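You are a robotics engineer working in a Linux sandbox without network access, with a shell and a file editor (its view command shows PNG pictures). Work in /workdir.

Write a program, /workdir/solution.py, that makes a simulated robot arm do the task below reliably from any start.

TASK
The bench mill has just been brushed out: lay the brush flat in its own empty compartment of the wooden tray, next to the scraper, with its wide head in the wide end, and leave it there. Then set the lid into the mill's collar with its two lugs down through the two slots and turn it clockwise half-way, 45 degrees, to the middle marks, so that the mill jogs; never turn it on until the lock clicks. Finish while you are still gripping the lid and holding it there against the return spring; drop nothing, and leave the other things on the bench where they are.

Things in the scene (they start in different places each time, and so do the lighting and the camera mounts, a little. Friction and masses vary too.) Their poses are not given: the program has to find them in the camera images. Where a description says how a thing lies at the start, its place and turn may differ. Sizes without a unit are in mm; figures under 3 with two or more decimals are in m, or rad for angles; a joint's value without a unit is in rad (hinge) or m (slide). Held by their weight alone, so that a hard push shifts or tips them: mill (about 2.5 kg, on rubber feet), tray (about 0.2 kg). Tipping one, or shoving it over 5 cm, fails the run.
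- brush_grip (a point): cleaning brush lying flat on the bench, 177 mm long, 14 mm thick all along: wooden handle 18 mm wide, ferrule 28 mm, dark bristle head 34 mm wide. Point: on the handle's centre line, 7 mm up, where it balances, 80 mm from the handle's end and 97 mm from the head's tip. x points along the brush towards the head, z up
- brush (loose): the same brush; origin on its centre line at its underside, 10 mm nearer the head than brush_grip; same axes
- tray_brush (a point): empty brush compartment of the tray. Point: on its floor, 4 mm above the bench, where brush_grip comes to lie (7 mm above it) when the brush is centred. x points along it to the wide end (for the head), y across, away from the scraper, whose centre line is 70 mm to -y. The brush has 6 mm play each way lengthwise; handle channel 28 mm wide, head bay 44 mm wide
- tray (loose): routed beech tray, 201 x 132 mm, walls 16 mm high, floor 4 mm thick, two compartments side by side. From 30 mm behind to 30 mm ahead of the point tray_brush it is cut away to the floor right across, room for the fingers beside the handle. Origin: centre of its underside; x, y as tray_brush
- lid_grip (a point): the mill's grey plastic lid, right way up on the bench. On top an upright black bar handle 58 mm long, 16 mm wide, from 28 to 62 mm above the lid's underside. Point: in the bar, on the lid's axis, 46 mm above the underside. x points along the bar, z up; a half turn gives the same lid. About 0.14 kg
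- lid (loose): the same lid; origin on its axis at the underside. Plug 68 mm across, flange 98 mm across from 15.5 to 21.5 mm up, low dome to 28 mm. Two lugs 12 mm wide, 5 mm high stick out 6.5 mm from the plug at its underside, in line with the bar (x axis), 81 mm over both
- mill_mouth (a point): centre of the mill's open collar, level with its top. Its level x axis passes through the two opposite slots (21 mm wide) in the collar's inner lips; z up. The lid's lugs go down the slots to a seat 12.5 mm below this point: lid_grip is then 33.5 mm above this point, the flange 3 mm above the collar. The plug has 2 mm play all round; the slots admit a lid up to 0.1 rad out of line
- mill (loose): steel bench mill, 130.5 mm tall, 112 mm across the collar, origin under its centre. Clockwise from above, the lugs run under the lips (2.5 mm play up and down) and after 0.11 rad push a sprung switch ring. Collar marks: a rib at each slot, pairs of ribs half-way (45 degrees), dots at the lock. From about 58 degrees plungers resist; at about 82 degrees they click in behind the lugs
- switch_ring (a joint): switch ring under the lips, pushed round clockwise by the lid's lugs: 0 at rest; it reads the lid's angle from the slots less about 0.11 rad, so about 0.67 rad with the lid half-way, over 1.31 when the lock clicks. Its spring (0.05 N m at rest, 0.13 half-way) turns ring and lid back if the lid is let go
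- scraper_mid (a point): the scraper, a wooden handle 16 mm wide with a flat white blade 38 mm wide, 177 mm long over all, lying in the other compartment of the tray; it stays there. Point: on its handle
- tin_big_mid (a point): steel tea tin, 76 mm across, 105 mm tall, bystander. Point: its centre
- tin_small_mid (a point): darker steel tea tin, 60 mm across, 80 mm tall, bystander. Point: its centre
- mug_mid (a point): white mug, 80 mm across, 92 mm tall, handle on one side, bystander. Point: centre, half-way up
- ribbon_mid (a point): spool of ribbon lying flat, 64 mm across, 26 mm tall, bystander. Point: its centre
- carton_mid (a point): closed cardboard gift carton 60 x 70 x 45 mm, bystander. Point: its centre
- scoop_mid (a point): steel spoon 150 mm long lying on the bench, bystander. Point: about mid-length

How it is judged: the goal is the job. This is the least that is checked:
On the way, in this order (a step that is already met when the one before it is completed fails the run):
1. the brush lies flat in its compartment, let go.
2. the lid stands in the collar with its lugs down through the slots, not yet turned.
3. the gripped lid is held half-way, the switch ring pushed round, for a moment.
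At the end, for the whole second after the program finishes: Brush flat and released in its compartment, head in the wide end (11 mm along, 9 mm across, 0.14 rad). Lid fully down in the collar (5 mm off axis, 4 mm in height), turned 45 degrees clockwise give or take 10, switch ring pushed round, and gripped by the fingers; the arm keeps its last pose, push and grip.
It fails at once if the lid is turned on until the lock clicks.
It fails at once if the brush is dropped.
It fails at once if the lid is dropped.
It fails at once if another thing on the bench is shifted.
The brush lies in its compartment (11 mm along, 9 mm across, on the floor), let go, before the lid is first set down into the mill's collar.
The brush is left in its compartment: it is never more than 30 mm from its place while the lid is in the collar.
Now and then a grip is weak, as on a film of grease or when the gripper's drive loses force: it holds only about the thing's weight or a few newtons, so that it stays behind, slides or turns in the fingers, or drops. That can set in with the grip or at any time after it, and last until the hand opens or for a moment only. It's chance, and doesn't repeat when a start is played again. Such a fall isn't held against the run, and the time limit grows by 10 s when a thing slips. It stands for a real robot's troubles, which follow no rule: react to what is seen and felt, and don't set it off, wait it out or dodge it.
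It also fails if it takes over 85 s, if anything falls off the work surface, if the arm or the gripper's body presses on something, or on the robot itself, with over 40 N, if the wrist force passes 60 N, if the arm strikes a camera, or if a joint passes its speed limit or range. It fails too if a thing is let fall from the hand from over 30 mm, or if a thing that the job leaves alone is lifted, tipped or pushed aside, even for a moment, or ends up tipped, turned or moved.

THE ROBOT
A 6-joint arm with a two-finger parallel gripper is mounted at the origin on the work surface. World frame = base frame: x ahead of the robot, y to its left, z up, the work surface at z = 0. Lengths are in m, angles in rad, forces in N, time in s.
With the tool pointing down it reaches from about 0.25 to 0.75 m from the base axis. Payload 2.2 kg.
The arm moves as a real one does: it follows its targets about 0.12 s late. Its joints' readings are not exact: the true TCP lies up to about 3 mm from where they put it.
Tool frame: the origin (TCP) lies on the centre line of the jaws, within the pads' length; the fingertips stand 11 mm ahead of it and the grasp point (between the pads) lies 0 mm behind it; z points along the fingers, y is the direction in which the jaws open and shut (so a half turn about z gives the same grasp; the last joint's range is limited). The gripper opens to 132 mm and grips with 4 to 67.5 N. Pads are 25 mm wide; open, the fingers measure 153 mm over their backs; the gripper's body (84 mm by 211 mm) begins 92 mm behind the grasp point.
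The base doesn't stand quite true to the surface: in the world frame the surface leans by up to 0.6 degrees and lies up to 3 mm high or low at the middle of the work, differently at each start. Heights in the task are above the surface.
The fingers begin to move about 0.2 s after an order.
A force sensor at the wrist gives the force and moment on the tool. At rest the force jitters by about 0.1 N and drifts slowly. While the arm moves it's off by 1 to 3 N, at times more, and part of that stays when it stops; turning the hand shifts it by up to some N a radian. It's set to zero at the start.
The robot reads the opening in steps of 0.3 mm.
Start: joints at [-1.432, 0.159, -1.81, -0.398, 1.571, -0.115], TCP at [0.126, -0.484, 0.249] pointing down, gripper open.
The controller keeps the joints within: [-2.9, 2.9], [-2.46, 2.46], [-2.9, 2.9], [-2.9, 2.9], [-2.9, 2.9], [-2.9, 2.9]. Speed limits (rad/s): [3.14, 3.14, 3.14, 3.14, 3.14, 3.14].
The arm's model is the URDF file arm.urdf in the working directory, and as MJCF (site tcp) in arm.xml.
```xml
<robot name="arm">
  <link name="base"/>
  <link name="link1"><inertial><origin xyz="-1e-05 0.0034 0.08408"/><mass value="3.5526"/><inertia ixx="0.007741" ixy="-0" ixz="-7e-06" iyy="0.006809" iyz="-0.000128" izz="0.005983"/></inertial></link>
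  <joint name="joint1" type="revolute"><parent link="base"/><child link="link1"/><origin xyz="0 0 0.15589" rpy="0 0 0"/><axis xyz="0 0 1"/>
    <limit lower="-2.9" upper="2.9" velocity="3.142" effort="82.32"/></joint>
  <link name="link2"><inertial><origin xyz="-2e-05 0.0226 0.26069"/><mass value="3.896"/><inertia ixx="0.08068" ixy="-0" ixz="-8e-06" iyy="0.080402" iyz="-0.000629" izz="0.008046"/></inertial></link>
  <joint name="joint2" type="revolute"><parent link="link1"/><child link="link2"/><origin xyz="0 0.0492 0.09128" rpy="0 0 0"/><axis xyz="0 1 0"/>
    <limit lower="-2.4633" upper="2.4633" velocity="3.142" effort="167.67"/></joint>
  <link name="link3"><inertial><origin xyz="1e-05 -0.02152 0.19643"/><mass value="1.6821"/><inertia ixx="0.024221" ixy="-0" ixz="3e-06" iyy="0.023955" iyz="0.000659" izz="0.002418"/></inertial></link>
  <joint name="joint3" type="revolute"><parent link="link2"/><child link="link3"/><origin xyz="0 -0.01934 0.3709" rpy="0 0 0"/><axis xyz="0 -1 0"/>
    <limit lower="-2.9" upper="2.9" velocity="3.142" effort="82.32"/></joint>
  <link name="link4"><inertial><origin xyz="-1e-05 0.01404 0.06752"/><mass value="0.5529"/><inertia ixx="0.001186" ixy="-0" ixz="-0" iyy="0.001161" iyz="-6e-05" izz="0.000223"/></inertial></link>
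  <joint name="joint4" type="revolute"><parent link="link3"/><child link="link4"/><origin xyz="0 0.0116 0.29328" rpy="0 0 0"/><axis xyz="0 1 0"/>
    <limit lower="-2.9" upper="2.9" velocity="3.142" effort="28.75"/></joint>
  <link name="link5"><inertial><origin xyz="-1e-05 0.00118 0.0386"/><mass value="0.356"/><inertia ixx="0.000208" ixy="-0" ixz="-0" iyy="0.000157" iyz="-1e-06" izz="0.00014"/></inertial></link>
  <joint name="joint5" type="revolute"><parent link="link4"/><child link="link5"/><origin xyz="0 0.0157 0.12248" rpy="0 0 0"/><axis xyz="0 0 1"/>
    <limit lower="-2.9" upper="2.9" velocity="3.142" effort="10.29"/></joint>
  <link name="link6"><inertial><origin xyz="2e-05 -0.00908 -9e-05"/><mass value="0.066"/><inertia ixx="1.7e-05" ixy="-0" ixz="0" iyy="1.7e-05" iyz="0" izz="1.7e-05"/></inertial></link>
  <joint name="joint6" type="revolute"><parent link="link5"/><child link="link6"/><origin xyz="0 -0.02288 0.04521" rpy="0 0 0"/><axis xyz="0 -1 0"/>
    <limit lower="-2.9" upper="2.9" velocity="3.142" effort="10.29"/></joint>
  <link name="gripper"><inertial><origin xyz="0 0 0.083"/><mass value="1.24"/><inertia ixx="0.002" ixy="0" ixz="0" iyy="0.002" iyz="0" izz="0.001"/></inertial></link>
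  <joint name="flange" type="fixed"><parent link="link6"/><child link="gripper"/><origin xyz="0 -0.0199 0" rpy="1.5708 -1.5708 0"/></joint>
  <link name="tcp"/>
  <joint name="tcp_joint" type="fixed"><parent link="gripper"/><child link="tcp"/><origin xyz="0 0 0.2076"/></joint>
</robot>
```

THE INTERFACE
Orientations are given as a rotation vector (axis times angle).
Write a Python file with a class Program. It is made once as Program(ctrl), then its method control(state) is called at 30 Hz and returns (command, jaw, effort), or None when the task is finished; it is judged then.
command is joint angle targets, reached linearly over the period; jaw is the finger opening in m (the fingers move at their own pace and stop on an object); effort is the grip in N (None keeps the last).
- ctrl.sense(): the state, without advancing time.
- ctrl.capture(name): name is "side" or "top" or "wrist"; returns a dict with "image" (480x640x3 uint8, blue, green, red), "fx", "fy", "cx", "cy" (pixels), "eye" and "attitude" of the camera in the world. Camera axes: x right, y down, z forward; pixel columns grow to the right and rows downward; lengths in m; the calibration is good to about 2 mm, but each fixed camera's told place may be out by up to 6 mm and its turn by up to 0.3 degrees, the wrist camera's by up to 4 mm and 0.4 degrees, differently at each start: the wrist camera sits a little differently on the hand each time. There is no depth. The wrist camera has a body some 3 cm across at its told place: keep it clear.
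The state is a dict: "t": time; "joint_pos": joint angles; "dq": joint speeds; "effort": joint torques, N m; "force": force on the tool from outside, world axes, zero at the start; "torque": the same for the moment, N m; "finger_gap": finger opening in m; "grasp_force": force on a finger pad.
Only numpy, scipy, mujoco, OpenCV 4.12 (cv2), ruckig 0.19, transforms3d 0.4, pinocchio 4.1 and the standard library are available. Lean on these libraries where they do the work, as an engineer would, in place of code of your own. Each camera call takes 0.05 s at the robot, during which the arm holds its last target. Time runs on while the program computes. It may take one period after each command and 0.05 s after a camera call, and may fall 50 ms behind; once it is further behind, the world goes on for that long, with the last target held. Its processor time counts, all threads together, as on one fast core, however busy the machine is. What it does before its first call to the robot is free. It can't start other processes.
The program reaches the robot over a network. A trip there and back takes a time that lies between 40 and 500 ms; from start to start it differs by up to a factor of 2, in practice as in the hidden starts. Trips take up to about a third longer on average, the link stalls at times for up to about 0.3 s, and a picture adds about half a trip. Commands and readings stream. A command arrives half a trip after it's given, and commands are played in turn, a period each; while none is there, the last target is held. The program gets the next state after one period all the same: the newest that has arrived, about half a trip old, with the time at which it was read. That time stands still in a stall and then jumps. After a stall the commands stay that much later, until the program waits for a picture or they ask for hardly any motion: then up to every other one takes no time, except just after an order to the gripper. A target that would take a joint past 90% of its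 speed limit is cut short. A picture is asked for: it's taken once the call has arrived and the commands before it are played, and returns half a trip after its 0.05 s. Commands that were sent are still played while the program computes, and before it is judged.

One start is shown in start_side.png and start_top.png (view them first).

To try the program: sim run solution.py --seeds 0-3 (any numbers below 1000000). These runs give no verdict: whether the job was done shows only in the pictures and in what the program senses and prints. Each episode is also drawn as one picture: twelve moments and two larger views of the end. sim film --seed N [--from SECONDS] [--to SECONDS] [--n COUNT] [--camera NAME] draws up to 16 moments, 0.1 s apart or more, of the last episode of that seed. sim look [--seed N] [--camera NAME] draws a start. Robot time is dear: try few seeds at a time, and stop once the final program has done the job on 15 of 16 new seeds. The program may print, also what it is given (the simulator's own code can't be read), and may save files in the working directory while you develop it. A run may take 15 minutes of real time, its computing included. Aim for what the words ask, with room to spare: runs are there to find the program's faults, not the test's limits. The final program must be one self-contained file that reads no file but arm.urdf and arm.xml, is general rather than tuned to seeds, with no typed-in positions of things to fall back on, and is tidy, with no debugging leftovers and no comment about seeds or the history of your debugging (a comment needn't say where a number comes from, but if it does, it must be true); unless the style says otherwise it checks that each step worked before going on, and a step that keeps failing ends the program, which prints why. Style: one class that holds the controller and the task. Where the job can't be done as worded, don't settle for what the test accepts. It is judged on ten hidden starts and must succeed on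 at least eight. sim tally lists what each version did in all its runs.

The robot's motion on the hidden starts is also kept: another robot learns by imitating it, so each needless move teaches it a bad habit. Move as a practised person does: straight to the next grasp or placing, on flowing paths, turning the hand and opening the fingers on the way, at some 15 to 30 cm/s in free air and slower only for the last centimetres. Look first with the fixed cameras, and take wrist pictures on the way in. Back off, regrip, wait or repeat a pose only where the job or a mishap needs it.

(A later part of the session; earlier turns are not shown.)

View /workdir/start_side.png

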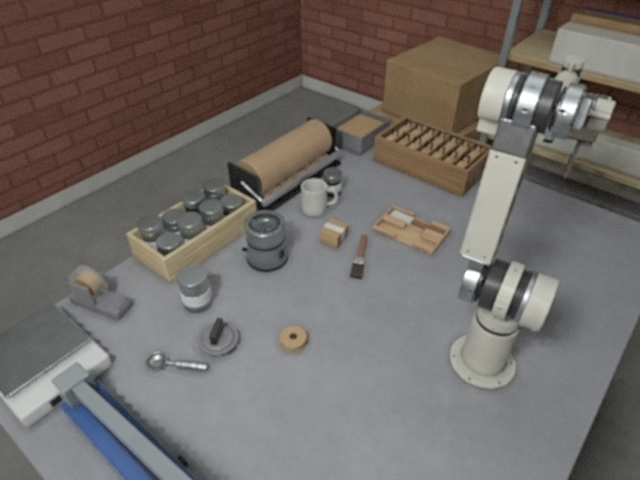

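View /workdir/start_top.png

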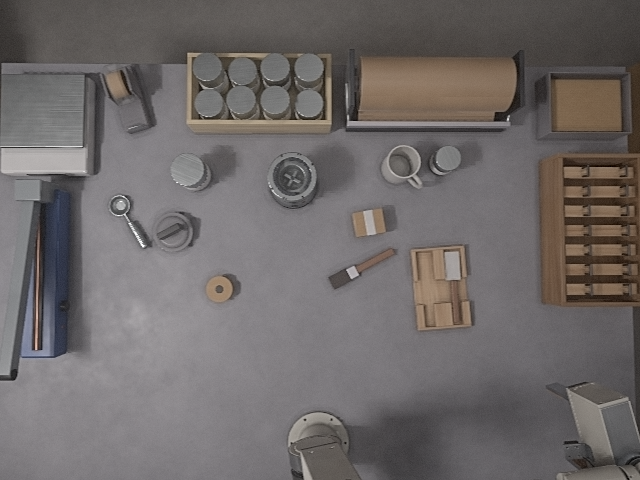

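```bash
cd /workdir && cat -n solution.py | sed -n 1,400p
```

```bash
cd /workdir && cat -n solution.py | sed -n 401,800p
```

```bash
cd /workdir && cat dev.sh devtail.txt rep.py show.py tplan.py; sim tally
```

```text
     1	"""Lay the brush in its tray, then set the lid into the mill and hold it turned half-way.
     2	
     3	The top camera finds the things; one wrist picture on each way in measures them by fitting their
     4	known edges. The arm is stiff and the link slow, so things are set down with a light grip that
     5	lets them slide in the fingers. Lengths are in m, except in the shape tables, which are in mm.
     6	"""
     7	import itertools
     8	
     9	import cv2
    10	import mujoco
    11	import numpy as np
    12	from scipy import fft
    13	from scipy.spatial.transform import Rotation
    14	
    15	cv2.setNumThreads(1)
    16	
    17	MM = 1e-3
    18	RATE = 30
    19	TRIES = 4
    20	
    21	SPEED, ACCELERATION = 0.28, 0.7
    22	TURN_LEVER = 0.125                  # a turn of 1 rad counts as this much path
    23	CRUISE_HEIGHT = 0.12                # nothing but the mill is this tall
    24	SENSOR_TO_TCP = 0.2076
    25	JOINT_LIMITS = np.array([2.87, 2.43, 2.75, 2.35, 2.87, 2.87])   # joints 3 and 4 kept from folding up
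    26	
    27	CARRY_GRIP, LIGHT_GRIP, TURN_GRIP = 20.0, 9.0, 35.0
    28	OPENING = {"brush": 0.028, "lid": 0.042}
    29	GRIP_WIDTH = {"brush": 0.018, "lid": 0.016}
    30	LOOK_BACK = {"brush": 0.095, "lid": 0.07}     # distance from the grasp at which the wrist camera looks
    31	LID_GRIP_HEIGHT = 0.055             # leaves the bar room to slide up between the fingers
    32	RIM_HEIGHT, SEAT_HEIGHT = 0.1305, 0.118
    33	HALF_WAY = np.radians(45)
    34	UPRIGHTS = {"mill": (0.056, 0.131), "mug": (0.045, 0.092), "tin": (0.040, 0.105)}   # radius, height
    35	
    36	
    37	# ---------------------------------------------------------------- poses (4 x 4 matrices)
    38	
    39	def pose(xyz=(0, 0, 0), yaw=0.0, pitch=0.0, roll=0.0):
    40	    T = np.eye(4)
    41	    T[:3, :3] = Rotation.from_euler("ZYX", [yaw, pitch, roll]).as_matrix()
    42	    T[:3, 3] = xyz
    43	    return T
    44	
    45	
    46	def twist(v):
    47	    """The pose given by a translation and a rotation vector."""
    48	    T = np.eye(4)
    49	    T[:3, :3] = Rotation.from_rotvec(v[3:]).as_matrix()
    50	    T[:3, 3] = v[:3]
    51	    return T
    52	
    53	
    54	def untwist(T):
    55	    return np.r_[T[:3, 3], Rotation.from_matrix(T[:3, :3]).as_rotvec()]
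    56	
    57	
    58	def apply(T, points):
    59	    return points @ T[:3, :3].T + T[:3, 3]
    60	
    61	
    62	def raised(T, height):
    63	    return pose([0, 0, height]) @ T
    64	
    65	
    66	def yaw_of(T):
    67	    return np.arctan2(T[1, 0], T[0, 0])
    68	
    69	
    70	def levelled(T):
    71	    return pose(T[:3, 3], yaw_of(T))
    72	
    73	
    74	def wrap(angle, period=2 * np.pi):
    75	    return (angle + period / 2) % period - period / 2
    76	
    77	
    78	inv = np.linalg.inv
    79	DOWN = pose(roll=np.pi)
    80	LID_GRASP = raised(DOWN, LID_GRIP_HEIGHT)
    81	COMPARTMENT = pose([-8.5 * MM, 35 * MM, 4 * MM])    # the brush's place in the tray
    82	
    83	
    84	def hand_coords(T):
    85	    """x, y, z, yaw, pitch, roll of the hand, the yaw chosen within the last joint's range."""
    86	    yaw, pitch, roll = Rotation.from_matrix((T @ DOWN)[:3, :3]).as_euler("ZYX")
    87	    base = np.arctan2(T[1, 3], T[0, 3]) - 0.1
    88	    return np.r_[T[:3, 3], base + wrap(yaw - base), pitch, roll]
    89	
    90	
    91	def hand_pose(coords):
    92	    return pose(coords[:3], *coords[3:]) @ DOWN
    93	
    94	
    95	# ---------------------------------------------------------------- shapes
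    96	# A shape is a list of edges (kind, points, tangents). Seen from above, an edge has its inside on
    97	# the left, and its kind says how that differs from the outside: "warm" (wood-coloured), "dark",
    98	# "light" or in "any" way. Origins are on the underside; the brush's is below its balance point.
    99	
   100	def lines(kind, *segments, spacing=3.0):
   101	    points, tangents = [], []
   102	    for a, b in np.array(segments, float):
   103	        length = np.linalg.norm(b - a)
   104	        n = max(2, round(length / spacing))
   105	        points.append(a + np.outer((np.arange(n) + 0.5) / n, b - a))
   106	        tangents.append(np.tile((b - a) / length, (n, 1)))
   107	    return kind, np.vstack(points) * MM, np.vstack(tangents)
   108	
   109	
   110	def outline(x0, x1, y0, y1, z, sides=(0, 1, 2, 3)):
   111	    """Sides of a level rectangle: 0 is at y0, 1 at x1, 2 at y1, 3 at x0."""
   112	    corners = [(x0, y0, z), (x1, y0, z), (x1, y1, z), (x0, y1, z)]
   113	    return [(corners[i], corners[(i + 1) % 4]) for i in sides]
   114	
   115	
   116	def circle(kind, radius, z):
   117	    a = np.linspace(0, 2 * np.pi, round(2 * radius), endpoint=False)
   118	    return (kind, np.c_[radius * np.cos(a), radius * np.sin(a), z + 0 * a] * MM,
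   119	            np.c_[-np.sin(a), np.cos(a), 0 * a])
   120	
   121	
   122	def finger_edges(gap):
   123	    """Outlines of the pads and of the fingers' backs in the tool frame, as the wrist camera sees them."""
   124	    y, pads, backs = gap / MM / 2, [], []
   125	    for side in (-1, 1):
   126	        pad = [(11.2, side * (y + 2.5), 10.4), (11.2, side * y, 10.4), (-11.2, side * y, 10.4),
   127	               (-11.2, side * y, -49), (-11.2, side * (y + 3), -49)][::side]
   128	        back = [(12.5, side * (y + 11.1), -60), (12.5, side * (y + 9.4), 10.4), (12.5, side * (y + 3.2), 10.4)]
   129	        pads += zip(pad, pad[1:])
   130	        backs += zip(back, back[1:])
   131	    return [lines("any", *pads, spacing=0.8), lines("any", *backs, spacing=0.8)]
   132	
   133	
   134	SHAPES = {
   135	    "brush": [lines("warm", *outline(-80, 25, -9, 9, 13), spacing=2),
   136	              lines("any", *outline(25.5, 47, -14, 14, 14), *outline(47, 97, -17, 17, 14, (0, 1, 2)), spacing=2)],
   137	    "brush in tray": [lines("warm", *outline(-28, 22, -9, 9, 13, (0, 2)), *outline(25, 95, 16, -16, 13), spacing=2),
   138	                      lines("any", *outline(25, 47, -12, 12, 14, (1, 3)), spacing=2)],
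   139	    "tray": [lines("warm", *outline(-100.5, 100.5, -66, 66, 16), *outline(87, 17, -54, -16, 16))],
   140	    "lid": [lines("dark", *outline(-28.6, 28.6, -7.8, 7.8, 61.3), spacing=1.5),
   141	            circle("any", 48.3, 21), circle("any", 39.3, 22)],
   142	    "mill": [circle("light", 54.3, 130.5), circle("dark", 43.6, 130.5), circle("any", 36, 130.5)],
   143	    "mug": [circle("light", 40, 92), circle("dark", 34, 92)],
   144	    "tin": [circle("any", 38, 105)],
   145	}
   146	# Colour is blurred in the pictures: it serves to find a thing, sharper edges to measure it.
   147	FINE_SHAPES = {
   148	    **SHAPES,
   149	    "brush": [lines("any", *outline(-80, 25, -8.6, 8.6, 13, (0, 2)), *outline(25, 47, -13.7, 13.7, 14, (0, 2)),
   150	                    *outline(47, 97, -16.7, 16.7, 14, (0, 2))),
   151	              lines("any", *outline(24.9, 46.8, -12, 12, 14, (1, 3)), spacing=1),
   152	              lines("dark", *outline(47, 96.7, -15, 15, 14, (1,)), spacing=1),
   153	              lines("light", *outline(-78.2, 25, -7, 7, 14, (3,)), spacing=1),
   154	              lines("warm", *outline(-79.4, 25, -7, 7, 14, (3,)), spacing=1)],
   155	    "tray": [lines("any", *outline(-100.5, -38.5, -66, 66, 16, (0, 2, 3)),
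   156	                   *outline(21.5, 100.5, -66, 66, 16, (0, 1, 2))),
   157	             lines("dark", *(side for y in (-35, 35) for side in
   158	                             outline(-94.5, -38.5, y - 14, y + 14, 16, (0, 2, 3))
   159	                             + outline(21.5, 94.5, y - 22, y + 22, 16, (0, 1, 2))))],
   160	}
   161	
   162	
   163	def block(x, y, z, spacing=7.0):
   164	    """Points all over a box, given by its three ranges in mm."""
   165	    axes = [np.linspace(a, b, int(np.ceil(abs(b - a) / spacing)) + 1) for a, b in (x, y, z)]
   166	    return np.stack(np.meshgrid(*axes), -1).reshape(-1, 3) * MM
   167	
   168	
   169	def finger_blocks(gap):
   170	    """The two fingers and their two carriages."""
   171	    y = gap / MM / 2
   172	    return [block(x, (side * y, side * (y + width)), z) for side in (-1, 1)
   173	            for x, width, z in (((-12.5, 12.5), 10.5, (-90, 11)), ((-22, 22), 38, (-99, -90)))]
   174	
   175	
   176	HOUSING = np.vstack([block((-27, 27), (-106, 106), (-114, -106)), block((-10, 10), (-104, 104), (-104, -104)),
   177	                     block((-27, 27), (-106, 106), (-190, -130), 25), block((-60, -27), (-15, 15), (-120, -92), 15),
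   178	                     block((68, 102), (-14, 22), (-205, -171), 17)])
   179	BULK = {"brush": np.vstack([block((-80, 25), (-9, 9), (0, 14)), block((25, 97), (-17, 17), (0, 14))]),
   180	        "lid": np.vstack([circle("any", r, z)[1][::2] for r, z in ((41, 0), (49, 15.5), (49, 21.5))]
   181	                         + [block((-29, 29), (-8, 8), (62, 62))])}
   182	
   183	
   184	# ---------------------------------------------------------------- pictures
   185	
   186	def make_view(shot):
   187	    """A picture as log brightness and warmth, with its camera and a mask of its unhidden part."""
   188	    image = cv2.GaussianBlur(shot["image"].astype(np.float32), (0, 0), 0.7) + 12
   189	    total = image[..., 0] + image[..., 1] + image[..., 2]
   190	    channels = cv2.merge([np.log(total), 4 * (image[..., 2] - image[..., 0]) / total])
   191	    return dict(channels=channels, camera=twist(np.r_[shot["eye"], shot["attitude"]]),
   192	                focal=np.array([shot["fx"], shot["fy"]]), centre=np.array([shot["cx"], shot["cy"]]),
   193	                clear=np.ones(total.shape, np.float32))
   194	
   195	
   196	def project(view, points):
   197	    local = apply(inv(view["camera"]), points)
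   198	    return view["focal"] * local[..., :2] / np.maximum(local[..., 2:], 0.01) + view["centre"]
   199	
   200	
   201	def sample(image, pixels, border=cv2.BORDER_REPLICATE):
   202	    return cv2.remap(image, pixels.astype(np.float32), None, cv2.INTER_LINEAR, borderMode=border)
   203	
   204	
   205	def hide(view, points):
   206	    cv2.fillConvexPoly(view["clear"], cv2.convexHull(np.rint(project(view, points)).astype(np.int32)), 0)
   207	
   208	
   209	def edge_pixels(view, T, points, tangents):
   210	    """Edge points in the picture, with unit steps along the edge and towards its inside."""
   211	    pixels = project(view, apply(T, points))
   212	    along = project(view, apply(T, points + MM * tangents)) - pixels
   213	    along /= np.linalg.norm(along, axis=1, keepdims=True)
   214	    return pixels, along, np.c_[along[:, 1], -along[:, 0]]
   215	
   216	
   217	def contrast(kind, channels):
   218	    """The quantity that rises towards the inside of an edge of this kind."""
   219	    return channels[..., 1] if kind == "warm" else channels[..., 0] * (-1 if kind == "dark" else 1)
   220	
   221	
   222	def edge_field(view, kind, xs, ys, z):
   223	    """Edge directions on the level plane at height z, as complex numbers of at most unit size."""
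   224	    corners = np.array([[xs[i], ys[j], z] for i in (0, -1) for j in (0, -1)])
   225	    cells = np.float32([[i, j] for i in (0, len(xs) - 1) for j in (0, len(ys) - 1)])
   226	    warp = cv2.getPerspectiveTransform(cells, project(view, corners).astype(np.float32))
   227	    size, flags = (len(xs), len(ys)), cv2.INTER_LINEAR | cv2.WARP_INVERSE_MAP
   228	    cell = np.ptp(project(view, np.array([[xs[k], ys[len(ys) // 2], z] for k in (len(xs) // 2, len(xs) // 2 + 1)])), axis=0)
   229	    image = cv2.GaussianBlur(contrast(kind, view["channels"]), (0, 0), min(0.4 * np.linalg.norm(cell), 4))
   230	    plane = cv2.warpPerspective(image, warp, size, flags=flags, borderMode=cv2.BORDER_REPLICATE)
   231	    plane = cv2.GaussianBlur(plane, (0, 0), 0.5) / 8
   232	    slope = cv2.Sobel(plane, -1, 1, 0) + np.complex64(1j) * cv2.Sobel(plane, -1, 0, 1)
   233	    field = (slope / np.hypot(abs(slope), 0.015)) ** 2 if kind == "any" else slope / np.hypot(abs(slope), 0.03)
   234	    return field * cv2.warpPerspective(view["clear"], warp, size, flags=flags)
   235	
   236	
   237	def search(view, shape, centre, half, step, yaws, allowed=None):
   238	    """The best level pose of a shape within centre +- half, and its score (at most 1)."""
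   239	    pad = int(max(np.linalg.norm(p[:, :2], axis=1).max() for _, p, _ in shape) / step) + 2
   240	    sizes = [fft.next_fast_len(2 * (round(h / step) + pad) + 1) for h in half]
   241	    xs, ys = (c + step * (np.arange(n) - n // 2) for c, n in zip(centre, sizes))
   242	    spectra = [fft.fft2(edge_field(view, kind, xs, ys, centre[2] + p[0, 2])) for kind, p, _ in shape]
   243	    grid = np.dstack(np.meshgrid(xs, ys))
   244	    inside = (abs(grid - centre[:2]) <= np.add(half, step / 2)).all(2)
   245	    barred = ~(inside if allowed is None else inside & allowed(grid))
   246	    weights = np.minimum([len(p) for _, p, _ in shape], 50)
   247	    best, found = -np.inf, None
   248	    for yaw in yaws:
   249	        total = 0
   250	        for (kind, points, tangents), spectrum, weight in zip(shape, spectra, weights / weights.sum()):
   251	            at = (points[:, 0] + 1j * points[:, 1]) * np.exp(1j * yaw) / step
   252	            inward = 1j * (tangents[:, 0] + 1j * tangents[:, 1]) * np.exp(1j * yaw)
   253	            template = np.zeros(spectrum.shape, np.complex64)
   254	            np.add.at(template, (np.rint(at.imag).astype(int), np.rint(at.real).astype(int)),
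   255	                      (inward ** 2 if kind == "any" else inward) * weight / len(points))
   256	            total = total + spectrum * fft.fft2(template).conj()
   257	        score = np.where(barred, -1, fft.ifft2(total).real)
   258	        cell = np.unravel_index(score.argmax(), score.shape)
   259	        if score[cell] > best:
   260	            best, found = score[cell], pose([*grid[cell], centre[2]], yaw)
   261	    return found, best
   262	
   263	
   264	def refine(view, shape, start, freedom, reaches=(5, 4, 3, 2, 2)):
   265	    """Fit a shape's edges to the picture, looking for them within each reach (pixels) in turn.
   266	    freedom is how far each of the start pose's own six coordinates may be out.
   267	    Returns the pose and the share of the visible edge that fits."""
   268	    kinds = np.concatenate([[kind] * len(p) for kind, p, _ in shape])
   269	    points, tangents = (np.vstack([edge[k] for edge in shape]) for k in (1, 2))
   270	    stiffness = 1 / np.maximum(freedom, 1e-6) ** 2
   271	    x = np.zeros(6)
   272	    for reach in reaches:
   273	        pixels, along, inward = edge_pixels(view, start @ twist(x), points, tangents)
   274	        offsets = np.arange(-reach - 1, reach + 1.01, 0.25)
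   275	        probes = pixels[:, None] + offsets[:, None] * inward[:, None]
   276	        profile = sum(sample(view["channels"], probes + s * along[:, None]) for s in (-1.5, 0, 1.5)) / 3
   277	        slope, offsets = profile[:, 4:] - profile[:, :-4], offsets[2:-2]
   278	        strength = np.linalg.norm(slope, axis=2)
   279	        for kind in ("warm", "dark", "light"):
   280	            strength[kinds == kind] = contrast(kind, slope[kinds == kind])
   281	        peak = np.pad((strength[:, 1:-1] >= strength[:, :-2]) & (strength[:, 1:-1] > strength[:, 2:]),
   282	                      ((0, 0), (1, 1)))
   283	        merit = peak * np.sqrt(np.maximum(strength, 0)) * np.exp(-0.5 * (offsets / reach) ** 2)
   284	        miss = offsets[merit.argmax(1)]
   285	        visible = sample(view["clear"], probes, cv2.BORDER_CONSTANT).min(1) > 0.99
   286	        trust = visible * np.clip(merit.max(1) ** 2 / 0.06, 0, 1)
   287	        J = np.stack([((project(view, apply(start @ twist(x + 1e-4 * e), points)) - pixels) * inward).sum(1)
   288	                      for e in np.eye(6)], 1) / 1e-4
   289	        dx = np.zeros(6)
   290	        for _ in range(5):
   291	            weight = trust / (1 + ((miss - J @ dx) / (0.3 * reach)) ** 2) ** 2
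   292	            dx = np.linalg.solve(J.T @ (J * weight[:, None]) + np.diag(stiffness),
   293	                                 J.T @ (weight * miss) - stiffness * x)
   294	        x += dx
   295	    fits = (trust > 0.3) & (abs(miss - J @ dx) < 1.2)
   296	    return start @ twist(x), fits.sum() / max(visible.sum(), 0.3 * len(points))
   297	
   298	
   299	def plain_grey(view, grid, z, size):
   300	    """Where the picture holds next to nothing bright or coloured within a square of this size."""
   301	    light, warmth = cv2.split(sample(view["channels"], project(view, np.insert(grid, 2, z, axis=2))))
   302	    step = grid[0, 1, 0] - grid[0, 0, 0]
   303	    bench = cv2.medianBlur(np.uint8(np.exp(light) / 3.2), 2 * round(0.12 / step) + 1) * 3.2
   304	    odd = (light > np.log(bench + 1) + 0.25) | (abs(warmth - np.median(warmth)) > 0.15)
   305	    return cv2.blur(odd.astype(np.float32), (round(size / step),) * 2) < 0.06
   306	
   307	
   308	def slot_yaw(view, mill):
   309	    """The direction of the mill's slots, from the dark marks on its collar, and how well they match."""
   310	    angles = np.radians(np.arange(0, 360, 0.5))
   311	    radii = np.linspace(51, 53.5, 4)[:, None] * MM
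   312	    ring = np.dstack([radii * np.cos(angles), radii * np.sin(angles), np.full((4, 720), RIM_HEIGHT)])
   313	    pixels = project(view, ring + mill[:3, 3])
   314	    light = cv2.GaussianBlur(np.tile(sample(view["channels"], pixels)[..., 0].mean(0), 3)[None], (0, 0), 1.2)
   315	    dark = cv2.morphologyEx(light, cv2.MORPH_BLACKHAT, np.ones((1, 21), np.uint8))[0, 720:1440]
   316	    dark = np.tanh(dark / 0.5) * (sample(view["clear"], pixels, cv2.BORDER_CONSTANT).min(0) > 0.99)
   317	    marks = sum(np.exp(-0.5 * (wrap(angles - np.radians(at), np.pi) / np.radians(width)) ** 2)
   318	                for at, width in ((0, 1.3), (-42, 1.0), (-48, 1.0), (-86, 1.7)))
   319	    marks, dark = marks - marks.mean(), dark - dark.mean()
   320	    match = np.fft.irfft(np.fft.rfft(dark) * np.fft.rfft(marks).conj())
   321	    match /= np.linalg.norm(dark) * np.linalg.norm(marks) + 1e-9
   322	    return wrap(angles[match.argmax()], np.pi), match.max()
   323	
   324	
   325	def mount_error(view, hand, gap):
   326	    """Where the tool frame seems to be, judged by the fingers, when the wrist camera is taken to
   327	    sit at its told place; and how well the fingers fit."""
   328	    shape = finger_edges(gap)
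   329	    _, points, tangents = shape[0]
   330	    pixels, _, inward = edge_pixels(view, hand, points, tangents)
   331	    shifts = np.mgrid[-20:21, -20:21].reshape(2, -1).T
   332	    inner, outer = (sample(view["channels"][..., 1], pixels + s * inward + shifts[:, None]) for s in (2, -2))
   333	    shift = shifts[np.tanh((inner - outer) / 0.1).mean(1).argmax()]
   334	    depth = apply(inv(view["camera"]) @ hand, points)[:, 2].mean()
   335	    start = pose(view["camera"][:3, :2] @ (shift * depth / view["focal"])) @ hand
   336	    seen, fit = refine(view, shape, start, [3 * MM] * 3 + [0.004] * 3, (4, 4, 3, 2, 2, 1.5))
   337	    return inv(hand) @ seen, fit
   338	
   339	
   340	# ---------------------------------------------------------------- paths and grasps
   341	
   342	def path_lengths(path):
   343	    return np.linalg.norm(np.diff(path, axis=0) * np.repeat([1, TURN_LEVER], 3), axis=1)
   344	
   345	
   346	def rounded(waypoints, radius):
   347	    """Closely spaced hand coordinates through the waypoints, with the corners rounded off."""
   348	    way = np.array(waypoints)
   349	    way = way[np.r_[True, path_lengths(way) > 1e-5]]
   350	    lengths, path = path_lengths(way), [way[:1]]
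   351	    u = np.linspace(0, 1, 25)[:, None]
   352	    for i in range(1, len(way) - 1):
   353	        before, after = (way[i] + (way[j] - way[i]) * min(0.49, radius / lengths[min(i, j)]) for j in (i - 1, i + 1))
   354	        path.append((1 - u) ** 2 * before + 2 * u * (1 - u) * way[i] + u ** 2 * after)
   355	    path = np.vstack(path + [way[-1:]])
   356	    s = np.r_[0, np.cumsum(path_lengths(path))]
   357	    return resample(path, s, np.linspace(0, s[-1], max(8, round(s[-1] / MM))))
   358	
   359	
   360	def resample(path, old, new):
   361	    return np.stack([np.interp(new, old, column) for column in path.T], 1)
   362	
   363	
   364	def timed(path, slow_start, slow_end):
   365	    """One set of coordinates per period. The slow stretches are given as (length, speed)."""
   366	    s = np.r_[0, np.cumsum(path_lengths(path) + 1e-9)]
   367	    bend = np.linalg.norm(np.gradient(np.gradient(path[:, :3], s, axis=0), s, axis=0), axis=1)
   368	    cap = np.minimum(SPEED ** 2, 1.5 * ACCELERATION / (bend + 1e-9))
   369	    cap[s < slow_start[0]] = slow_start[1] ** 2
   370	    cap[s[-1] - s < slow_end[0]] = slow_end[1] ** 2
   371	    cap[[0, -1]] = 0
   372	    gain = 2 * ACCELERATION * s
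   373	    speed = np.sqrt(np.maximum(0, np.minimum(np.minimum.accumulate(cap - gain) + gain,
   374	                                             np.minimum.accumulate((cap + gain)[::-1])[::-1] - gain)))
   375	    t = np.r_[0, np.cumsum(2 * np.diff(s) / (speed[1:] + speed[:-1]))]
   376	    ticks = resample(path, t, np.arange(-3, t[-1] * RATE + 5) / RATE)
   377	    window = np.array([1, 2, 2, 2, 1]) / 8
   378	    return np.stack([np.convolve(column, window, "valid") for column in ticks.T], 1)
   379	
   380	
   381	def brush_grasp(flip, pitch, roll, shift):
   382	    """The hand in the brush's frame, and how far the higher pad reaches down the handle's side."""
   383	    T = pose(roll=roll) @ pose(pitch=pitch) @ pose(yaw=flip) @ DOWN
   384	    back = OPENING["brush"] / MM / 2 + 10.5
   385	    T[2, 3] = (2 if roll else 2.5) * MM - apply(T, block((-12.5, 12.5), (-back, back), (11, 11), 99))[:, 2].min()
   386	    pads = [apply(T, block((-12.5, 12.5), (y, y), (-13, 11), 1)) for y in (-9, 9)]
   387	    touching = np.vstack([pad[pad[:, 2] < 14 * MM] for pad in pads])
   388	    T[:2, 3] = shift - touching[:, 0].mean(), (9 * MM - T[2, 3]) * np.tan(roll)
   389	    return T, 14 * MM - max(pad[:, 2].min() for pad in pads)
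   390	
   391	
   392	def brush_grasps():
   393	    """Ways to take the brush as (grasp, grasp once the pads have closed, cost), best first.
   394	    Leaning or rolling the hand gets its wide housing past a tall neighbour; the pads then roll
   395	    the handle about half-way into line with them."""
   396	    ways = []
   397	    for flip, pitch, roll, shift in itertools.product(
   398	            (0, np.pi), np.radians(np.arange(-35, 36, 5)), np.radians(np.arange(-16, 17)), (0, -8 * MM, 8 * MM)):
   399	        grasp, overlap = brush_grasp(flip, pitch, roll, shift)
   400	        if overlap > 2.5 * MM:
```

```text
   401	            closed = pose([0, 0, 9 * MM], roll=-roll / 2) @ raised(grasp, -9 * MM)
   402	            cost = (11 * MM / overlap) ** 2 + (pitch / 0.4) ** 2 + abs(roll) + abs(shift) / (20 * MM)
   403	            ways.append((grasp, closed, cost))
   404	    return sorted(ways, key=lambda way: way[2])
   405	
   406	
   407	class Program:
   408	    def __init__(self, ctrl):
   409	        self.ctrl = ctrl
   410	        self.model = mujoco.MjModel.from_xml_path("arm.xml")
   411	        self.data = mujoco.MjData(self.model)
   412	        self.brush_grasps = brush_grasps()
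   413	        self.state = ctrl.sense()
   414	        self.q = np.array(self.state["joint_pos"])
   415	        self.home = self.fk(self.q)
   416	        self.coords = hand_coords(self.home)        # the commanded hand
   417	        self.jaw, self.effort = self.state["finger_gap"], CARRY_GRIP
   418	        self.things = {}                            # world poses by name
   419	        self.load, self.held = None, None           # what is in the hand, and its pose in the tool frame
   420	        self.mount, self.mount_errors = None, []
   421	        self.top_error = np.zeros(3)
   422	        self.steps = self.task()
   423	
   424	    def control(self, state):
   425	        self.state = state
   426	        try:
   427	            next(self.steps)
   428	        except StopIteration:
   429	            return None
   430	        except RuntimeError as reason:
   431	            print("Giving up:", reason)
   432	            return None
   433	        return self.q, self.jaw, self.effort
   434	
   435	    # ------------------------------------------------------------ the task
   436	
   437	    def task(self):
   438	        self.survey()
   439	        for _ in range(TRIES):
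   440	            yield from self.stow_brush()
   441	            yield from self.go_to_lid()
   442	            if self.brush_is_stowed(self.top_view()):
   443	                break
   444	            self.note("the brush is not in its place")
   445	            yield from self.find_again("brush")
   446	        else:
   447	            raise RuntimeError("the brush does not stay in its compartment")
   448	        for _ in range(TRIES):
   449	            if (yield from self.pick_lid()) and (yield from self.seat_lid()):
   450	                yield from self.turn_lid()
   451	                return
   452	            yield from self.find_again("lid")
   453	            yield from self.go_to_lid()
   454	        raise RuntimeError("could not get the lid into the collar")
   455	
   456	    def stow_brush(self):
   457	        for _ in range(TRIES):
   458	            if self.in_compartment(self.things["brush"]):
   459	                return
   460	            if (yield from self.pick_brush()) and (yield from self.lay_brush()):
   461	                return
   462	            yield from self.find_again("brush")
   463	        raise RuntimeError("could not get the brush into the tray")
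   464	
   465	    def pick_brush(self):
   466	        grasp, _ = self.plan_brush()
   467	        self.jaw = OPENING["brush"]
   468	        yield from self.travel(self.things["brush"] @ grasp @ pose([0, 0, -LOOK_BACK["brush"]]))
   469	        if not self.measure("brush", self.wrist_view()):
   470	            return self.note("the wrist camera does not see the brush")
   471	        grasp, closed = self.plan_brush(like=grasp)
   472	        return (yield from self.take("brush", grasp, closed))
   473	
   474	    def lay_brush(self):
   475	        place = self.things["tray"] @ COMPARTMENT
   476	        if not self.reachable(place @ inv(self.held), slack=0.02):
   477	            yield from self.put_back(self.turning_place())
   478	            return self.note("the wrist's range calls for a new grip on the brush")
   479	        lookout = raised(place @ inv(self.held), 0.02) @ pose([0, 0, -0.06])
   480	        if not (yield from self.travel(lookout)):
   481	            return self.note("lost the brush on the way")
   482	        view = self.wrist_view()
   483	        seen = self.measure_held(view)
   484	        if not self.holding():
   485	            return self.note("lost the brush over the tray")
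   486	        if not seen or abs(inv(self.held)[0, 3]) > 0.02:
   487	            yield from self.put_back(self.things["brush"])
   488	            return self.note("the brush had slipped in the fingers")
   489	        if not self.measure("tray", view):
   490	            raise RuntimeError("the wrist camera does not see the tray")
   491	        return (yield from self.set_down(self.things["tray"] @ COMPARTMENT))
   492	
   493	    def go_to_lid(self):
   494	        lid = self.things["lid"]
   495	        yield from self.travel(raised(lid @ self.lid_grasp(), LOOK_BACK["lid"]), opening=OPENING["lid"])
   496	
   497	    def pick_lid(self):
   498	        if not self.measure("lid", self.wrist_view()):
   499	            return self.note("the wrist camera does not see the lid")
   500	        return (yield from self.take("lid", self.lid_grasp(), LID_GRASP))
   501	
   502	    def seat_lid(self):
   503	        """Carry the lid to the mill and lower it through the slots until it stands on the seat."""
   504	        if self.on_seat(self.things["lid"]):
   505	            return True
   506	        nudge = np.zeros(3)
   507	        for _ in range(TRIES):
   508	            self.effort = CARRY_GRIP
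   509	            if not (yield from self.travel(self.mill_lookout())):
   510	                return self.note("lost the lid on the way")
   511	            view = self.wrist_view()
   512	            seen = self.measure_held(view)
   513	            if not self.holding():
   514	                return self.note("lost the lid beside the mill")
   515	            if not seen:
   516	                yield from self.put_back(self.things["lid"])
   517	                return self.note("the lid had slipped in the fingers")
   518	            if not self.measure("mill", view):
   519	                raise RuntimeError("the wrist camera does not see the collar")
   520	            contact = yield from self.lower_lid(nudge)
   521	            if not self.holding():
   522	                return self.note("lost the lid over the collar")
   523	            if contact is None:
   524	                self.measure_held(self.wrist_view())
   525	            lid = (self.fk(self.state["joint_pos"]) if contact is None else contact["hand"]) @ self.held
   526	            if self.on_seat(lid):
   527	                lid[:2, 3] = self.seat()[:2, 3] + nudge[:2]
   528	                self.things["lid"] = lid
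   529	                self.held = inv(self.unloaded()) @ lid
   530	                if contact is None or inv(self.held)[2, 3] > LID_GRIP_HEIGHT + 0.008:
   531	                    yield from self.regrip_lid()
   532	                return True
   533	            self.note("the lid did not go down to the seat")
   534	            if contact is not None:
   535	                nudge -= 1.5 * MM * contact["side"]
   536	        raise RuntimeError("the lid does not go through the slots")
   537	
   538	    def lower_lid(self, nudge):
   539	        """Lower the lightly gripped lid a little past the seat. Returns the first contact, if one is felt."""
   540	        seat = pose(nudge) @ self.seat() @ inv(self.held)
   541	        rim = seat[2, 3] + RIM_HEIGHT - SEAT_HEIGHT
   542	        free, contact = self.state, None
   543	
   544	        def blocked():
   545	            nonlocal free, contact
   546	            hand = self.fk(self.state["joint_pos"])
   547	            push, moment = (self.state[k] - free[k] for k in ("force", "torque"))
   548	            if hand[2, 3] > rim + 3 * MM:
   549	                free = self.state
   550	            elif contact is None and push[2] > 3:
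   551	                side = np.cross([0, 0, 1], moment - np.cross([0, 0, -SENSOR_TO_TCP - LID_GRIP_HEIGHT], push))
   552	                contact = dict(hand=hand, side=side / (np.linalg.norm(side) + 1e-9))
   553	            return contact is not None or not self.holding()
   554	
   555	        self.effort = LIGHT_GRIP
   556	        above = raised(seat, max(self.coords[2], rim + 0.02) - seat[2, 3])
   557	        path = self.path([above, raised(seat, -3 * MM)], radius=0.03)
   558	        if (yield from self.follow(path, blocked, slow_end=(0.024, 0.022))):
   559	            yield from self.settle(blocked, 0.15)
   560	        if contact is not None and self.on_seat(contact["hand"] @ self.held):
   561	            yield from self.pause(0.2)
   562	        return contact
   563	
   564	    def turn_lid(self):
   565	        """Turn the seated lid half-way and hold it there."""
   566	        for _ in range(TRIES):
   567	            self.effort = TURN_GRIP
   568	            start = self.unloaded()
   569	            lid = start @ self.held
   570	            angle = wrap(yaw_of(self.seat()) - yaw_of(lid)) - HALF_WAY
   571	            arc = [raised(lid, 0.5 * MM) @ pose(yaw=angle * u) @ inv(self.held) for u in np.linspace(0, 1, 13)]
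   572	            before = self.state
   573	
   574	            def jammed():
   575	                return np.linalg.norm(self.state["force"] - before["force"]) > 35
   576	
   577	            turned = yield from self.follow(self.path(arc), jammed, slow_end=(1.0, 0.1))
   578	            yield from self.settle(jammed, 0.3)
   579	            spring = self.state["torque"][2] - before["torque"][2]
   580	            if turned and self.gripping() and spring > 0.04:
   581	                self.note(f"holding the lid half-way against {spring:.2f} N m")
   582	                return
   583	            self.note("the lid is not held half-way")
   584	            yield from self.follow(self.path([start]), slow_end=(1.0, 0.12))
   585	            yield from self.regrip_lid()
   586	        raise RuntimeError("could not hold the lid half-way")
   587	
   588	    def regrip_lid(self):
   589	        """Let go of the lid standing in the collar and take a fresh grip on it."""
   590	        lid = self.things["lid"]
   591	        yield from self.release(OPENING["lid"])
   592	        yield from self.follow(self.path([lid @ LID_GRASP]), slow_end=(1.0, 0.05))
   593	        if not (yield from self.close("lid", inv(LID_GRASP))):
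   594	            raise RuntimeError("could not grip the lid in the collar")
   595	
   596	    def note(self, message):
   597	        print(f"{self.state['t']:.1f} s: {message}")
   598	        return False
   599	
   600	    # ------------------------------------------------------------ taking and setting down
   601	
   602	    def take(self, name, grasp, closed):
   603	        """Go in along the fingers and close them on a thing."""
   604	        target = self.things[name] @ grasp
   605	        bumped = self.force_guard(10)
   606	        path = self.path([target @ pose([0, 0, 0.025 - LOOK_BACK[name]]), target])
   607	        if not (yield from self.follow(path, bumped, slow_end=(0.02, 0.05))):
   608	            return self.note(f"bumped into something on the way to the {name}")
   609	        self.effort = CARRY_GRIP
   610	        return (yield from self.close(name, inv(closed))) or self.note(f"no firm grip on the {name}")
   611	
   612	    def close(self, name, held):
   613	        self.load, self.held = name, held
   614	        for _ in range(2):
   615	            self.jaw = 0.0
   616	            yield from self.wait_for(lambda: self.gripping() or not self.holding(), 1.5)
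   617	            if self.gripping():
   618	                return True
   619	            yield from self.release(OPENING[name])
   620	            self.load = name
   621	        self.load = None
   622	        return False
   623	
   624	    def release(self, opening):
   625	        self.jaw, self.load = opening, None
   626	        if not (yield from self.wait_for(lambda: self.state["finger_gap"] > opening - 4 * MM, 2.0)):
   627	            raise RuntimeError("the fingers do not open")
   628	
   629	    def holding(self):
   630	        return self.state["finger_gap"] > 0.01
   631	
   632	    def gripping(self):
   633	        """The pads lie flat on the thing and press on it."""
   634	        error = self.state["finger_gap"] - GRIP_WIDTH[self.load]
   635	        return -2 * MM < error < (3.5 if self.load == "brush" else 1.5) * MM and self.state["grasp_force"] > 0.5 * self.effort
   636	
   637	    def set_down(self, place):
   638	        """Lower the lightly gripped thing onto its place and let go."""
   639	        name, target = self.load, place @ inv(self.held)
   640	        tips = apply(target, np.vstack(finger_blocks(GRIP_WIDTH[name])))[:, 2].min()
   641	        target = raised(target, max(0, place[2, 3] + 2 * MM - tips))
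   642	        self.effort = LIGHT_GRIP
   643	        bumped = self.force_guard(8)
   644	
   645	        def blocked():
   646	            return bumped() and self.fk(self.state["joint_pos"])[2, 3] > target[2, 3] + 8 * MM or not self.holding()
   647	
   648	        path = self.path([raised(target, 0.05), target])
   649	        down = yield from self.follow(path, blocked, slow_end=(0.018, 0.04))
   650	        if down:
   651	            yield from self.pause(0.1)
   652	        yield from self.release(OPENING[name])
   653	        self.things[name] = place
   654	        return down or self.note(f"the {name} did not get all the way down")
   655	
   656	    def put_back(self, place):
   657	        """Set the thing in the hand down on the bench, to take it anew."""
   658	        if (yield from self.travel(raised(place @ inv(self.held), 0.07))):
   659	            yield from self.set_down(place)
   660	
   661	    # ------------------------------------------------------------ planning
   662	
   663	    def plan_brush(self, like=None):
   664	        """The best grasp that keeps the hand clear of the tall things, at the brush and at the tray."""
   665	        brush, place = self.things["brush"], self.things["tray"] @ COMPARTMENT
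   666	        hand = np.vstack([HOUSING, *finger_blocks(OPENING["brush"])])
   667	        if like is None:
   668	            turns = {flip: abs(hand_coords(brush @ pose(yaw=flip) @ DOWN)[3] - self.coords[3]) for flip in (0, np.pi)}
   669	            ways = sorted(self.brush_grasps, key=lambda way: way[2] + 0.2 * turns[0 if way[0][0, 0] > 0 else np.pi])
   670	        else:
   671	            ways = [way for way in self.brush_grasps if way[0][0, 0] * like[0, 0] > 0]
   672	        fallback = None
   673	        for margin, (grasp, closed, _) in itertools.product((3 * MM, 1.5 * MM), ways):
   674	            if self.clearance(apply(brush @ grasp, hand), margin) < margin or not self.reachable(brush @ grasp):
   675	                continue
   676	            if self.clearance(apply(place @ closed, hand)) > 3 * MM and self.reachable(place @ closed):
   677	                return grasp, closed
   678	            fallback = fallback or (grasp, closed)
   679	        if fallback is None:
   680	            raise RuntimeError("no grasp on the brush leaves room for the hand")
   681	        return fallback
   682	
   683	    def turning_place(self):
   684	        """A bare spot of bench where the brush can be laid pointing sideways."""
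   685	        xs, ys = np.arange(0.1, 0.8, 0.005), np.arange(-0.6, 0.6, 0.005)
   686	        grid = np.dstack(np.meshgrid(xs, ys))
   687	        taken = ~plain_grey(self.first_view, grid, 0.0, 0.03) | (np.linalg.norm(grid, axis=2) < 0.15)
   688	        for thing in self.things.values():
   689	            taken |= np.linalg.norm(grid - thing[:2, 3], axis=2) < 0.07
   690	        room = cv2.distanceTransform(np.uint8(~taken), cv2.DIST_L2, 5) * 0.005
   691	        radius = np.linalg.norm(grid, axis=2)
   692	        room[(radius < 0.32) | (radius > 0.6) | (grid[..., 0] < 0.25)] = 0
   693	        x, y = grid[np.unravel_index(room.argmax(), room.shape)]
   694	        if room.max() < 0.105:
   695	            raise RuntimeError("no room on the bench to take the brush anew")
   696	        return pose([x, y, self.things["brush"][2, 3] + 2 * MM], np.arctan2(y, x) + np.pi / 2)
   697	
   698	    def seat(self):
   699	        """The lid's pose on the seat, with its x axis the way round that points away from the base."""
   700	        mill = self.things["mill"]
   701	        outward = np.arctan2(mill[1, 3], mill[0, 3])
   702	        return pose(mill[:3, 3] + [0, 0, SEAT_HEIGHT], outward + wrap(yaw_of(mill) - outward, np.pi))
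   703	
   704	    def on_seat(self, lid):
   705	        offset = lid[:3, 3] - self.seat()[:3, 3]
   706	        return np.linalg.norm(offset[:2]) < 6 * MM and abs(offset[2]) < 5.5 * MM
   707	
   708	    def in_compartment(self, brush):
   709	        offset = inv(self.things["tray"] @ COMPARTMENT) @ brush
   710	        return (abs(offset[:3, 3]) < [8 * MM, 6 * MM, 6 * MM]).all() and abs(yaw_of(offset)) < 0.09
   711	
   712	    def lid_grasp(self):
   713	        """The way round to take the lid that needs the least turning from here to the seat."""
   714	        def turning(grasp):
   715	            hand = self.things["lid"] @ grasp
   716	            yaw = hand_coords(hand)[3]
   717	            to_come = abs(yaw - yaw_of(self.seat())) * (9 if self.on_seat(self.things["lid"]) else 1.1)
   718	            return abs(yaw - self.coords[3]) + to_come + 9 * (not self.reachable(hand))
   719	
   720	        return min((pose(yaw=flip) @ LID_GRASP for flip in (0, np.pi)), key=turning)
   721	
   722	    def mill_lookout(self):
   723	        """The hand short of the mill, where the wrist camera sees the collar past the lid."""
   724	        height = RIM_HEIGHT - SEAT_HEIGHT + 0.028
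   725	        options = [self.seat() @ pose([-0.06, side * 0.065, height]) @ inv(self.held) for side in (-1, 1)]
   726	        return min(options, key=lambda T: np.linalg.norm(T[:2, 3] - self.coords[:2]))
   727	
   728	    def clearance(self, points, spare=0.0):
   729	        """The least distance from the points to the tall things, taken to be wider by spare."""
   730	        least = np.inf
   731	        for name, (radius, height) in UPRIGHTS.items():
   732	            x, y, z = self.things[name][:3, 3]
   733	            sideways = np.hypot(points[..., 0] - x, points[..., 1] - y) - radius - spare
   734	            least = min(least, np.maximum(sideways, points[..., 2] - z - height).min())
   735	        return least
   736	
   737	    # ------------------------------------------------------------ seeing
   738	
   739	    def survey(self):
   740	        self.wrist_view()
   741	        self.first_view = self.top_view()
   742	        for name in ("tray", "mill", "mug", "brush", "lid", "tin"):
   743	            self.things[name], score = self.locate(name, self.first_view)
   744	            if score < 0.4 and name not in ("mug", "tin"):
   745	                raise RuntimeError(f"the top camera does not see the {name}")
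   746	        mill = self.things["mill"]
   747	        self.things["mill"] = pose(mill[:3, 3], slot_yaw(self.first_view, mill)[0])
   748	
   749	    def locate(self, name, view, centre=(0.45, 0, 0), half=(0.3, 0.58)):
   750	        """Look for a thing anywhere within the arm's reach. Returns its rough pose and a score."""
   751	        step, yaws = {"tray": (0.005, np.arange(0, 360, 6)), "brush": (0.004, np.arange(0, 360, 6)),
   752	                      "lid": (0.0025, np.arange(0, 180, 15))}.get(name, (0.0025, [0]))
   753	
   754	        def allowed(grid):
   755	            radius = np.linalg.norm(grid, axis=2)
   756	            ok = (radius > 0.2) & (radius < (0.8 if name in ("brush", "lid") else 0.88))
   757	            for other in {"mill", "mug", "lid"} & set(self.things) - {name}:
   758	                ok &= np.linalg.norm(grid - self.things[other][:2, 3], axis=2) > 0.06
   759	            if name == "brush":
   760	                x, y, _ = np.moveaxis(apply(inv(self.things["tray"]), np.insert(grid, 2, 0, axis=2)), 2, 0)
   761	                ok &= (abs(x) > 0.1) | (abs(y + 0.035) > 0.01)      # not the scraper
   762	            return ok & plain_grey(view, grid, 0.02, 0.09) if name == "lid" else ok
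   763	
   764	        found, score = search(view, SHAPES[name], np.array(centre), half, step, np.radians(yaws), allowed)
   765	        return refine(view, FINE_SHAPES[name], found, [5 * MM, 5 * MM, 0, 0, 0, 0.1], (2, 2, 1.5))[0], score
   766	
   767	    def top_view(self):
   768	        view = make_view(self.ctrl.capture("top"))
   769	        view["camera"] = pose(self.top_error) @ view["camera"]
   770	        return view
   771	
   772	    def wrist_view(self):
   773	        """A wrist picture with the fingers masked. Empty fingers also serve to calibrate the camera."""
   774	        view = make_view(self.ctrl.capture("wrist"))
   775	        self.state = self.ctrl.sense()
   776	        gap = self.state["finger_gap"]
   777	        if self.mount is None:
   778	            self.mount = inv(self.home) @ view["camera"]
   779	        view["hand"] = hand = view["camera"] @ inv(self.mount)
   780	        if self.load is None:
   781	            error, fit = mount_error(view, hand, gap)
   782	            if fit > 0.75:
   783	                self.mount_errors.append(untwist(error))
   784	        if self.mount_errors:
   785	            view["camera"] = hand @ inv(twist(np.median(self.mount_errors, axis=0))) @ self.mount
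   786	        for part in finger_blocks(gap) + [block((-27, 27), (-106, 106), (-107, -107), 99)]:
   787	            hide(view, apply(hand, part))
   788	        return view
   789	
   790	    def measure(self, name, view):
   791	        """Improve a thing's pose from a wrist picture. Returns whether it was seen."""
   792	        shape, rough = FINE_SHAPES[name], self.things[name]
   793	        turns = {"mill": [0], "lid": np.arange(-40, 41, 5), "brush": np.arange(-9, 9.1, 1.5), "tray": [-2, 0, 2]}[name]
   794	        start, _ = search(view, shape, rough[:3, 3], (0.022, 0.022), 1.25 * MM, yaw_of(rough) + np.radians(turns))
   795	        found, fit = refine(view, shape, start, [3 * MM, 3 * MM, 4 * MM, 0, 0, 0.05 * (name != "mill")])
   796	        if name == "mill":
   797	            yaw, match = slot_yaw(view, found)
   798	            found, fit = pose(found[:3, 3], yaw), fit * (match > 0.3)
   799	        if fit < 0.5:
   800	            return False
```

```text
#!/bin/bash
cd /workdir; cat solution.py devtail.txt > dev.py; sim run dev.py --seeds $1 2>&1 | tee last.txt
python3 - <<'P'
import re,os
seed=None
for l in open('last.txt'):
    m=re.match(r'seed (\d+):',l)
    if m: seed=m[1]
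    m=re.search(r'd/run_\d+.pkl',l)
    if m and os.path.exists(m[0]): os.replace(m[0],f'd/s{seed}.pkl')
P


import pickle, time
_P = Program
class _C:
    def __init__(s, c): s.c = c; s.shots = []
    def sense(s): return s.c.sense()
    def capture(s, n):
        r = s.c.capture(n); s.shots.append((n, r, s.c.sense())); return r
_se = search
SEARCH = []
def search(view, shape, *a, **k):
    T, f = _se(view, shape, *a, **k); SEARCH.append((len(PROG.ctrl.shots) - 1, next(k for k, v in [*SHAPES.items(), *FINE_SHAPES.items()] if v is shape), T, f)); return T, f
_ref = refine
FITS = []
def refine(view, shape, start, *a, **k):
    T, f = _ref(view, shape, start, *a, **k)
    FITS.append((len(PROG.ctrl.shots) - 1, view["camera"].copy(), [e[1] for e in shape], T, f, next((k for k, v in FINE_SHAPES.items() if v is shape), "fingers"), start))
    return T, f
class Program(_P):
    def __init__(s, c):
        global PROG
        PROG = s; s.log = []; s.ev = []
        super().__init__(_C(c))
    def note(s, m):
        s.ev.append((len(s.log), m)); return super().note(m)
    def control(s, st):
        t = time.process_time()
        try: r = super().control(st)
        except Exception:
            import traceback; traceback.print_exc(file=__import__('sys').stdout); r = None
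        g, names = s.steps, []
        while g is not None and hasattr(g, 'gi_code'): names.append(g.gi_code.co_name); g = g.gi_yieldfrom
        s.log.append(dict(st=st, q=s.q.copy(), coords=s.coords.copy(), jaw=s.jaw, effort=s.effort, where='/'.join(names[1:]), cpu=time.process_time() - t, held=None if s.load is None else s.held.copy()))
        if r is None:
            n = 'd/run_%d.pkl' % int(s.ctrl.shots[1][1]['eye'][0] * 1e7)
            print(n)
            pickle.dump(dict(log=s.log, shots=s.ctrl.shots, fits=FITS, search=SEARCH, things=s.things, ev=s.ev, me=s.mount_errors, top=s.top_error), open(n, 'wb'))
        return r
from show import *
import sys
for s in sys.argv[1:]:
    D=load(s);L=D['log'];print('== seed',s,'mount',[m[:3]*1e3 for m in D['me']],'top',D['top']*1e3,[e for e in D['ev'][:-1]])
    print('   ',' | '.join('%s%d z%.1f f%.2f'%(n,k,T[2,3]*1e3,f)+(' x%.1f y%.1f'%(T[0,3]*1e3,T[1,3]*1e3) if abs(T[0,3])<.05 else '') for k,cam,ps,T,f,n,S in D['fits'] if n!='fingers' and k!=1),'| stow',[round(float(f),2) for k,n,T,f in D['search'] if n=='brush in tray'],'| top',[(n,round(float(f),2)) for k,n,T,f in D['search'] if k==1])
    F=np.array([l['st']['force'] for l in L]);W=[l['where'] for l in L];Z=np.array([fk(l['st']['joint_pos'])[0] for l in L]);C=np.array([l['coords'][:3] for l in L]);G=np.array([l['st']['finger_gap'] for l in L])
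    i=0;o=[]
    while i<len(L):
        key=lambda w:'/'.join(x for x in w.split('/') if x not in('follow','wait_for','stow_brush','pause','settle','release','close'))
        j=i
        while j<len(L) and key(W[j])==key(W[i]): j+=1
        d=F[i:j]-F[i];k=np.linalg.norm(d,axis=1).argmax();o.append('%s %.1fs F%s'%(key(W[i]),L[j-1]['st']['t']-L[i]['st']['t'],d[k].round().astype(int)))
        if 'lower_lid' in W[i]:
            z0=C[j-1,2];m=(Z[i:j,2]<z0+.018);o[-1]+=' dev%.1f'%(np.linalg.norm(Z[i:j,:2]-C[j-1,:2],axis=1)[m].max()*1e3);kk=np.where(m&(F[i:j,2]-F[i:j,2][m][0]>2.5))[0]
            if len(kk): o[-1]+=' touch+%.1f'%((Z[i+kk[0],2]-z0)*1e3)
        if 'lay_brush/travel' in W[i]: o[-1]+=' gap%.1f-%.1f'%(G[i]*1e3,G[j-1]*1e3)
        i=j
    print('   ',' | '.join(o))
import sys,pickle,cv2,numpy as np
from solution import *
from u import fk
np.set_printoptions(precision=1,suppress=True,linewidth=220)
def load(s): return pickle.load(open(f'd/s{s}.pkl','rb'))
def overlay(D,i):
    n,c,st=D['shots'][i];I=c['image'].copy();v=make_view(c)
    for k,cam,ps,T,f,name,_ in D['fits']:
        if k==i:
            v['camera']=cam
            for p in ps:
                for u in project(v,apply(T,p[::2])): cv2.circle(I,tuple(np.rint(u).astype(int)),0,(0,255,0) if f>.5 else (0,0,255),-1)
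    cv2.putText(I,'%.1f'%st['t'],(5,20),0,.6,(0,255,255));return I
def summary(D):
    print('mount',[m[:3]*1e3 for m in D['me']],'top',D['top']*1e3)
    for k,cam,ps,T,f,name,S in D['fits']:
        if name!='fingers' and k!=1: print('  ',k,name,T[:3,3]*1e3,Rotation.from_matrix(T[:3,:3]).as_euler('ZYX',degrees=True),'fit %.2f'%f)
def phases(D):
    w=None
    for l in D['log']:
        if l['where']!=w or l['cpu']>.05: w=l['where'];print('  %.2f'%l['st']['t'],w,'cpu %.2f'%l['cpu'],'gap %.1f gf %.1f'%(l['st']['finger_gap']*1e3,l['st']['grasp_force']),'' if l['held'] is None else inv(l['held'])[:3,3]*1e3)
def trace(D,a,b,k=2):
    for l in [l for l in D['log'] if a<=l['st']['t']<=b][::k]:
        st=l['st'];p,M=fk(st['joint_pos']);print('%.2f'%st['t'],l['where'][-22:],l['coords'][:3]*1e3,p*1e3,'%.1f'%np.degrees(np.arctan2(M[1,0],M[0,0])),st['force'],st['torque']*100,'%.1f %.1f'%(st['finger_gap']*1e3,st['grasp_force']))
if __name__=='__main__':
    D=load(sys.argv[1]);summary(D);phases(D)
    I=[overlay(D,i) for i in range(1,len(D['shots']))];I+=[0*I[0]]*(-len(I)%3)
    cv2.imwrite('m.png',np.vstack([np.hstack(I[i:i+3]) for i in range(0,len(I),3)]))
    if len(sys.argv)>2: trace(D,*map(float,sys.argv[2:4]))
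import solution as S,pickle,numpy as np,time
from solution import *
np.set_printoptions(precision=2,suppress=True,linewidth=200)
st=pickle.load(open('d/p0.pkl','rb'))['st']
class C:
    def sense(s): return st
t=time.time();P=Program(C());print(time.time()-t,len(P.brush_grasps))
for s,v in pickle.load(open('d/tops.pkl','rb')).items():
    P.things=dict(v,tin=v['big']);t=time.time()
    try: g,sq=P.plan_brush()
    except RuntimeError as e: print(s,e);continue
    t=time.time()-t
    c=Rotation.from_matrix((g@DOWN)[:3,:3]).as_euler('XYZ',degrees=True)
    tips=[apply(g,np.array([[x,y,.011] for x in(-.0125,.0125)]))[:,2].min()*1e3 for y in(-.009,.009)]
    ok=P.reachable(v['tray']@COMPARTMENT@sq)
    if abs(c[:2]).max()>.1 or not ok or abs(c[2])<1: print(s,(apply(inv(v['brush']),v['mill'][:3,3])*1e3)[:2].round(),c.round(1),g[:3,3]*1e3,'overlap %.1f'%(14-max(tips)),ok,'%.2fs'%t)
L=pickle.load(open('d/p2.pkl','rb'))['log'];print(L[-30][0]['force']-L[-80][0]['force'],L[-30][0]['torque']-L[-80][0]['torque'])
version 1, probe0.py: 1 runs, on seeds 1; peak wrist force 0 N, highest fall 0 mm, largest shift of a thing to be left alone 0 mm
version 2, probe1.py: 1 runs, on seeds 1; peak wrist force 2 N, highest fall 0 mm, largest shift of a thing to be left alone 0 mm
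version 3, probe2.py: 1 runs, on seeds 2; peak wrist force 40 N, highest fall 0 mm, largest shift of a thing to be left alone 0 mm
version 4, probe3.py: 1 runs, on seeds 1; peak wrist force 12 N, highest fall 0 mm, largest shift of a thing to be left alone 0 mm
version 5, probe4.py: 1 runs, on seeds 1; peak wrist force 3 N, highest fall 0 mm, largest shift of a thing to be left alone 0 mm
version 6, probe5.py: 1 runs, on seeds 1; peak wrist force 19 N, highest fall 0 mm, largest shift of a thing to be left alone 0 mm
version 7, dev.py: 1 runs, on seeds 1; peak wrist force 2 N, highest fall 0 mm, largest shift of a thing to be left alone 2 mm
version 8, dev.py: 1 runs, on seeds 4; peak wrist force 37 N, highest fall 0 mm, largest shift of a thing to be left alone 0 mm
version 9, dev.py: 4 runs, on seeds 2,7,16,39; peak wrist force 19 N, highest fall 0 mm, largest shift of a thing to be left alone 0 mm
version 10, dev.py: 2 runs, on seeds 7,16; peak wrist force 22 N, highest fall 1 mm, largest shift of a thing to be left alone 1 mm
The program as it stands hasn't run.
```

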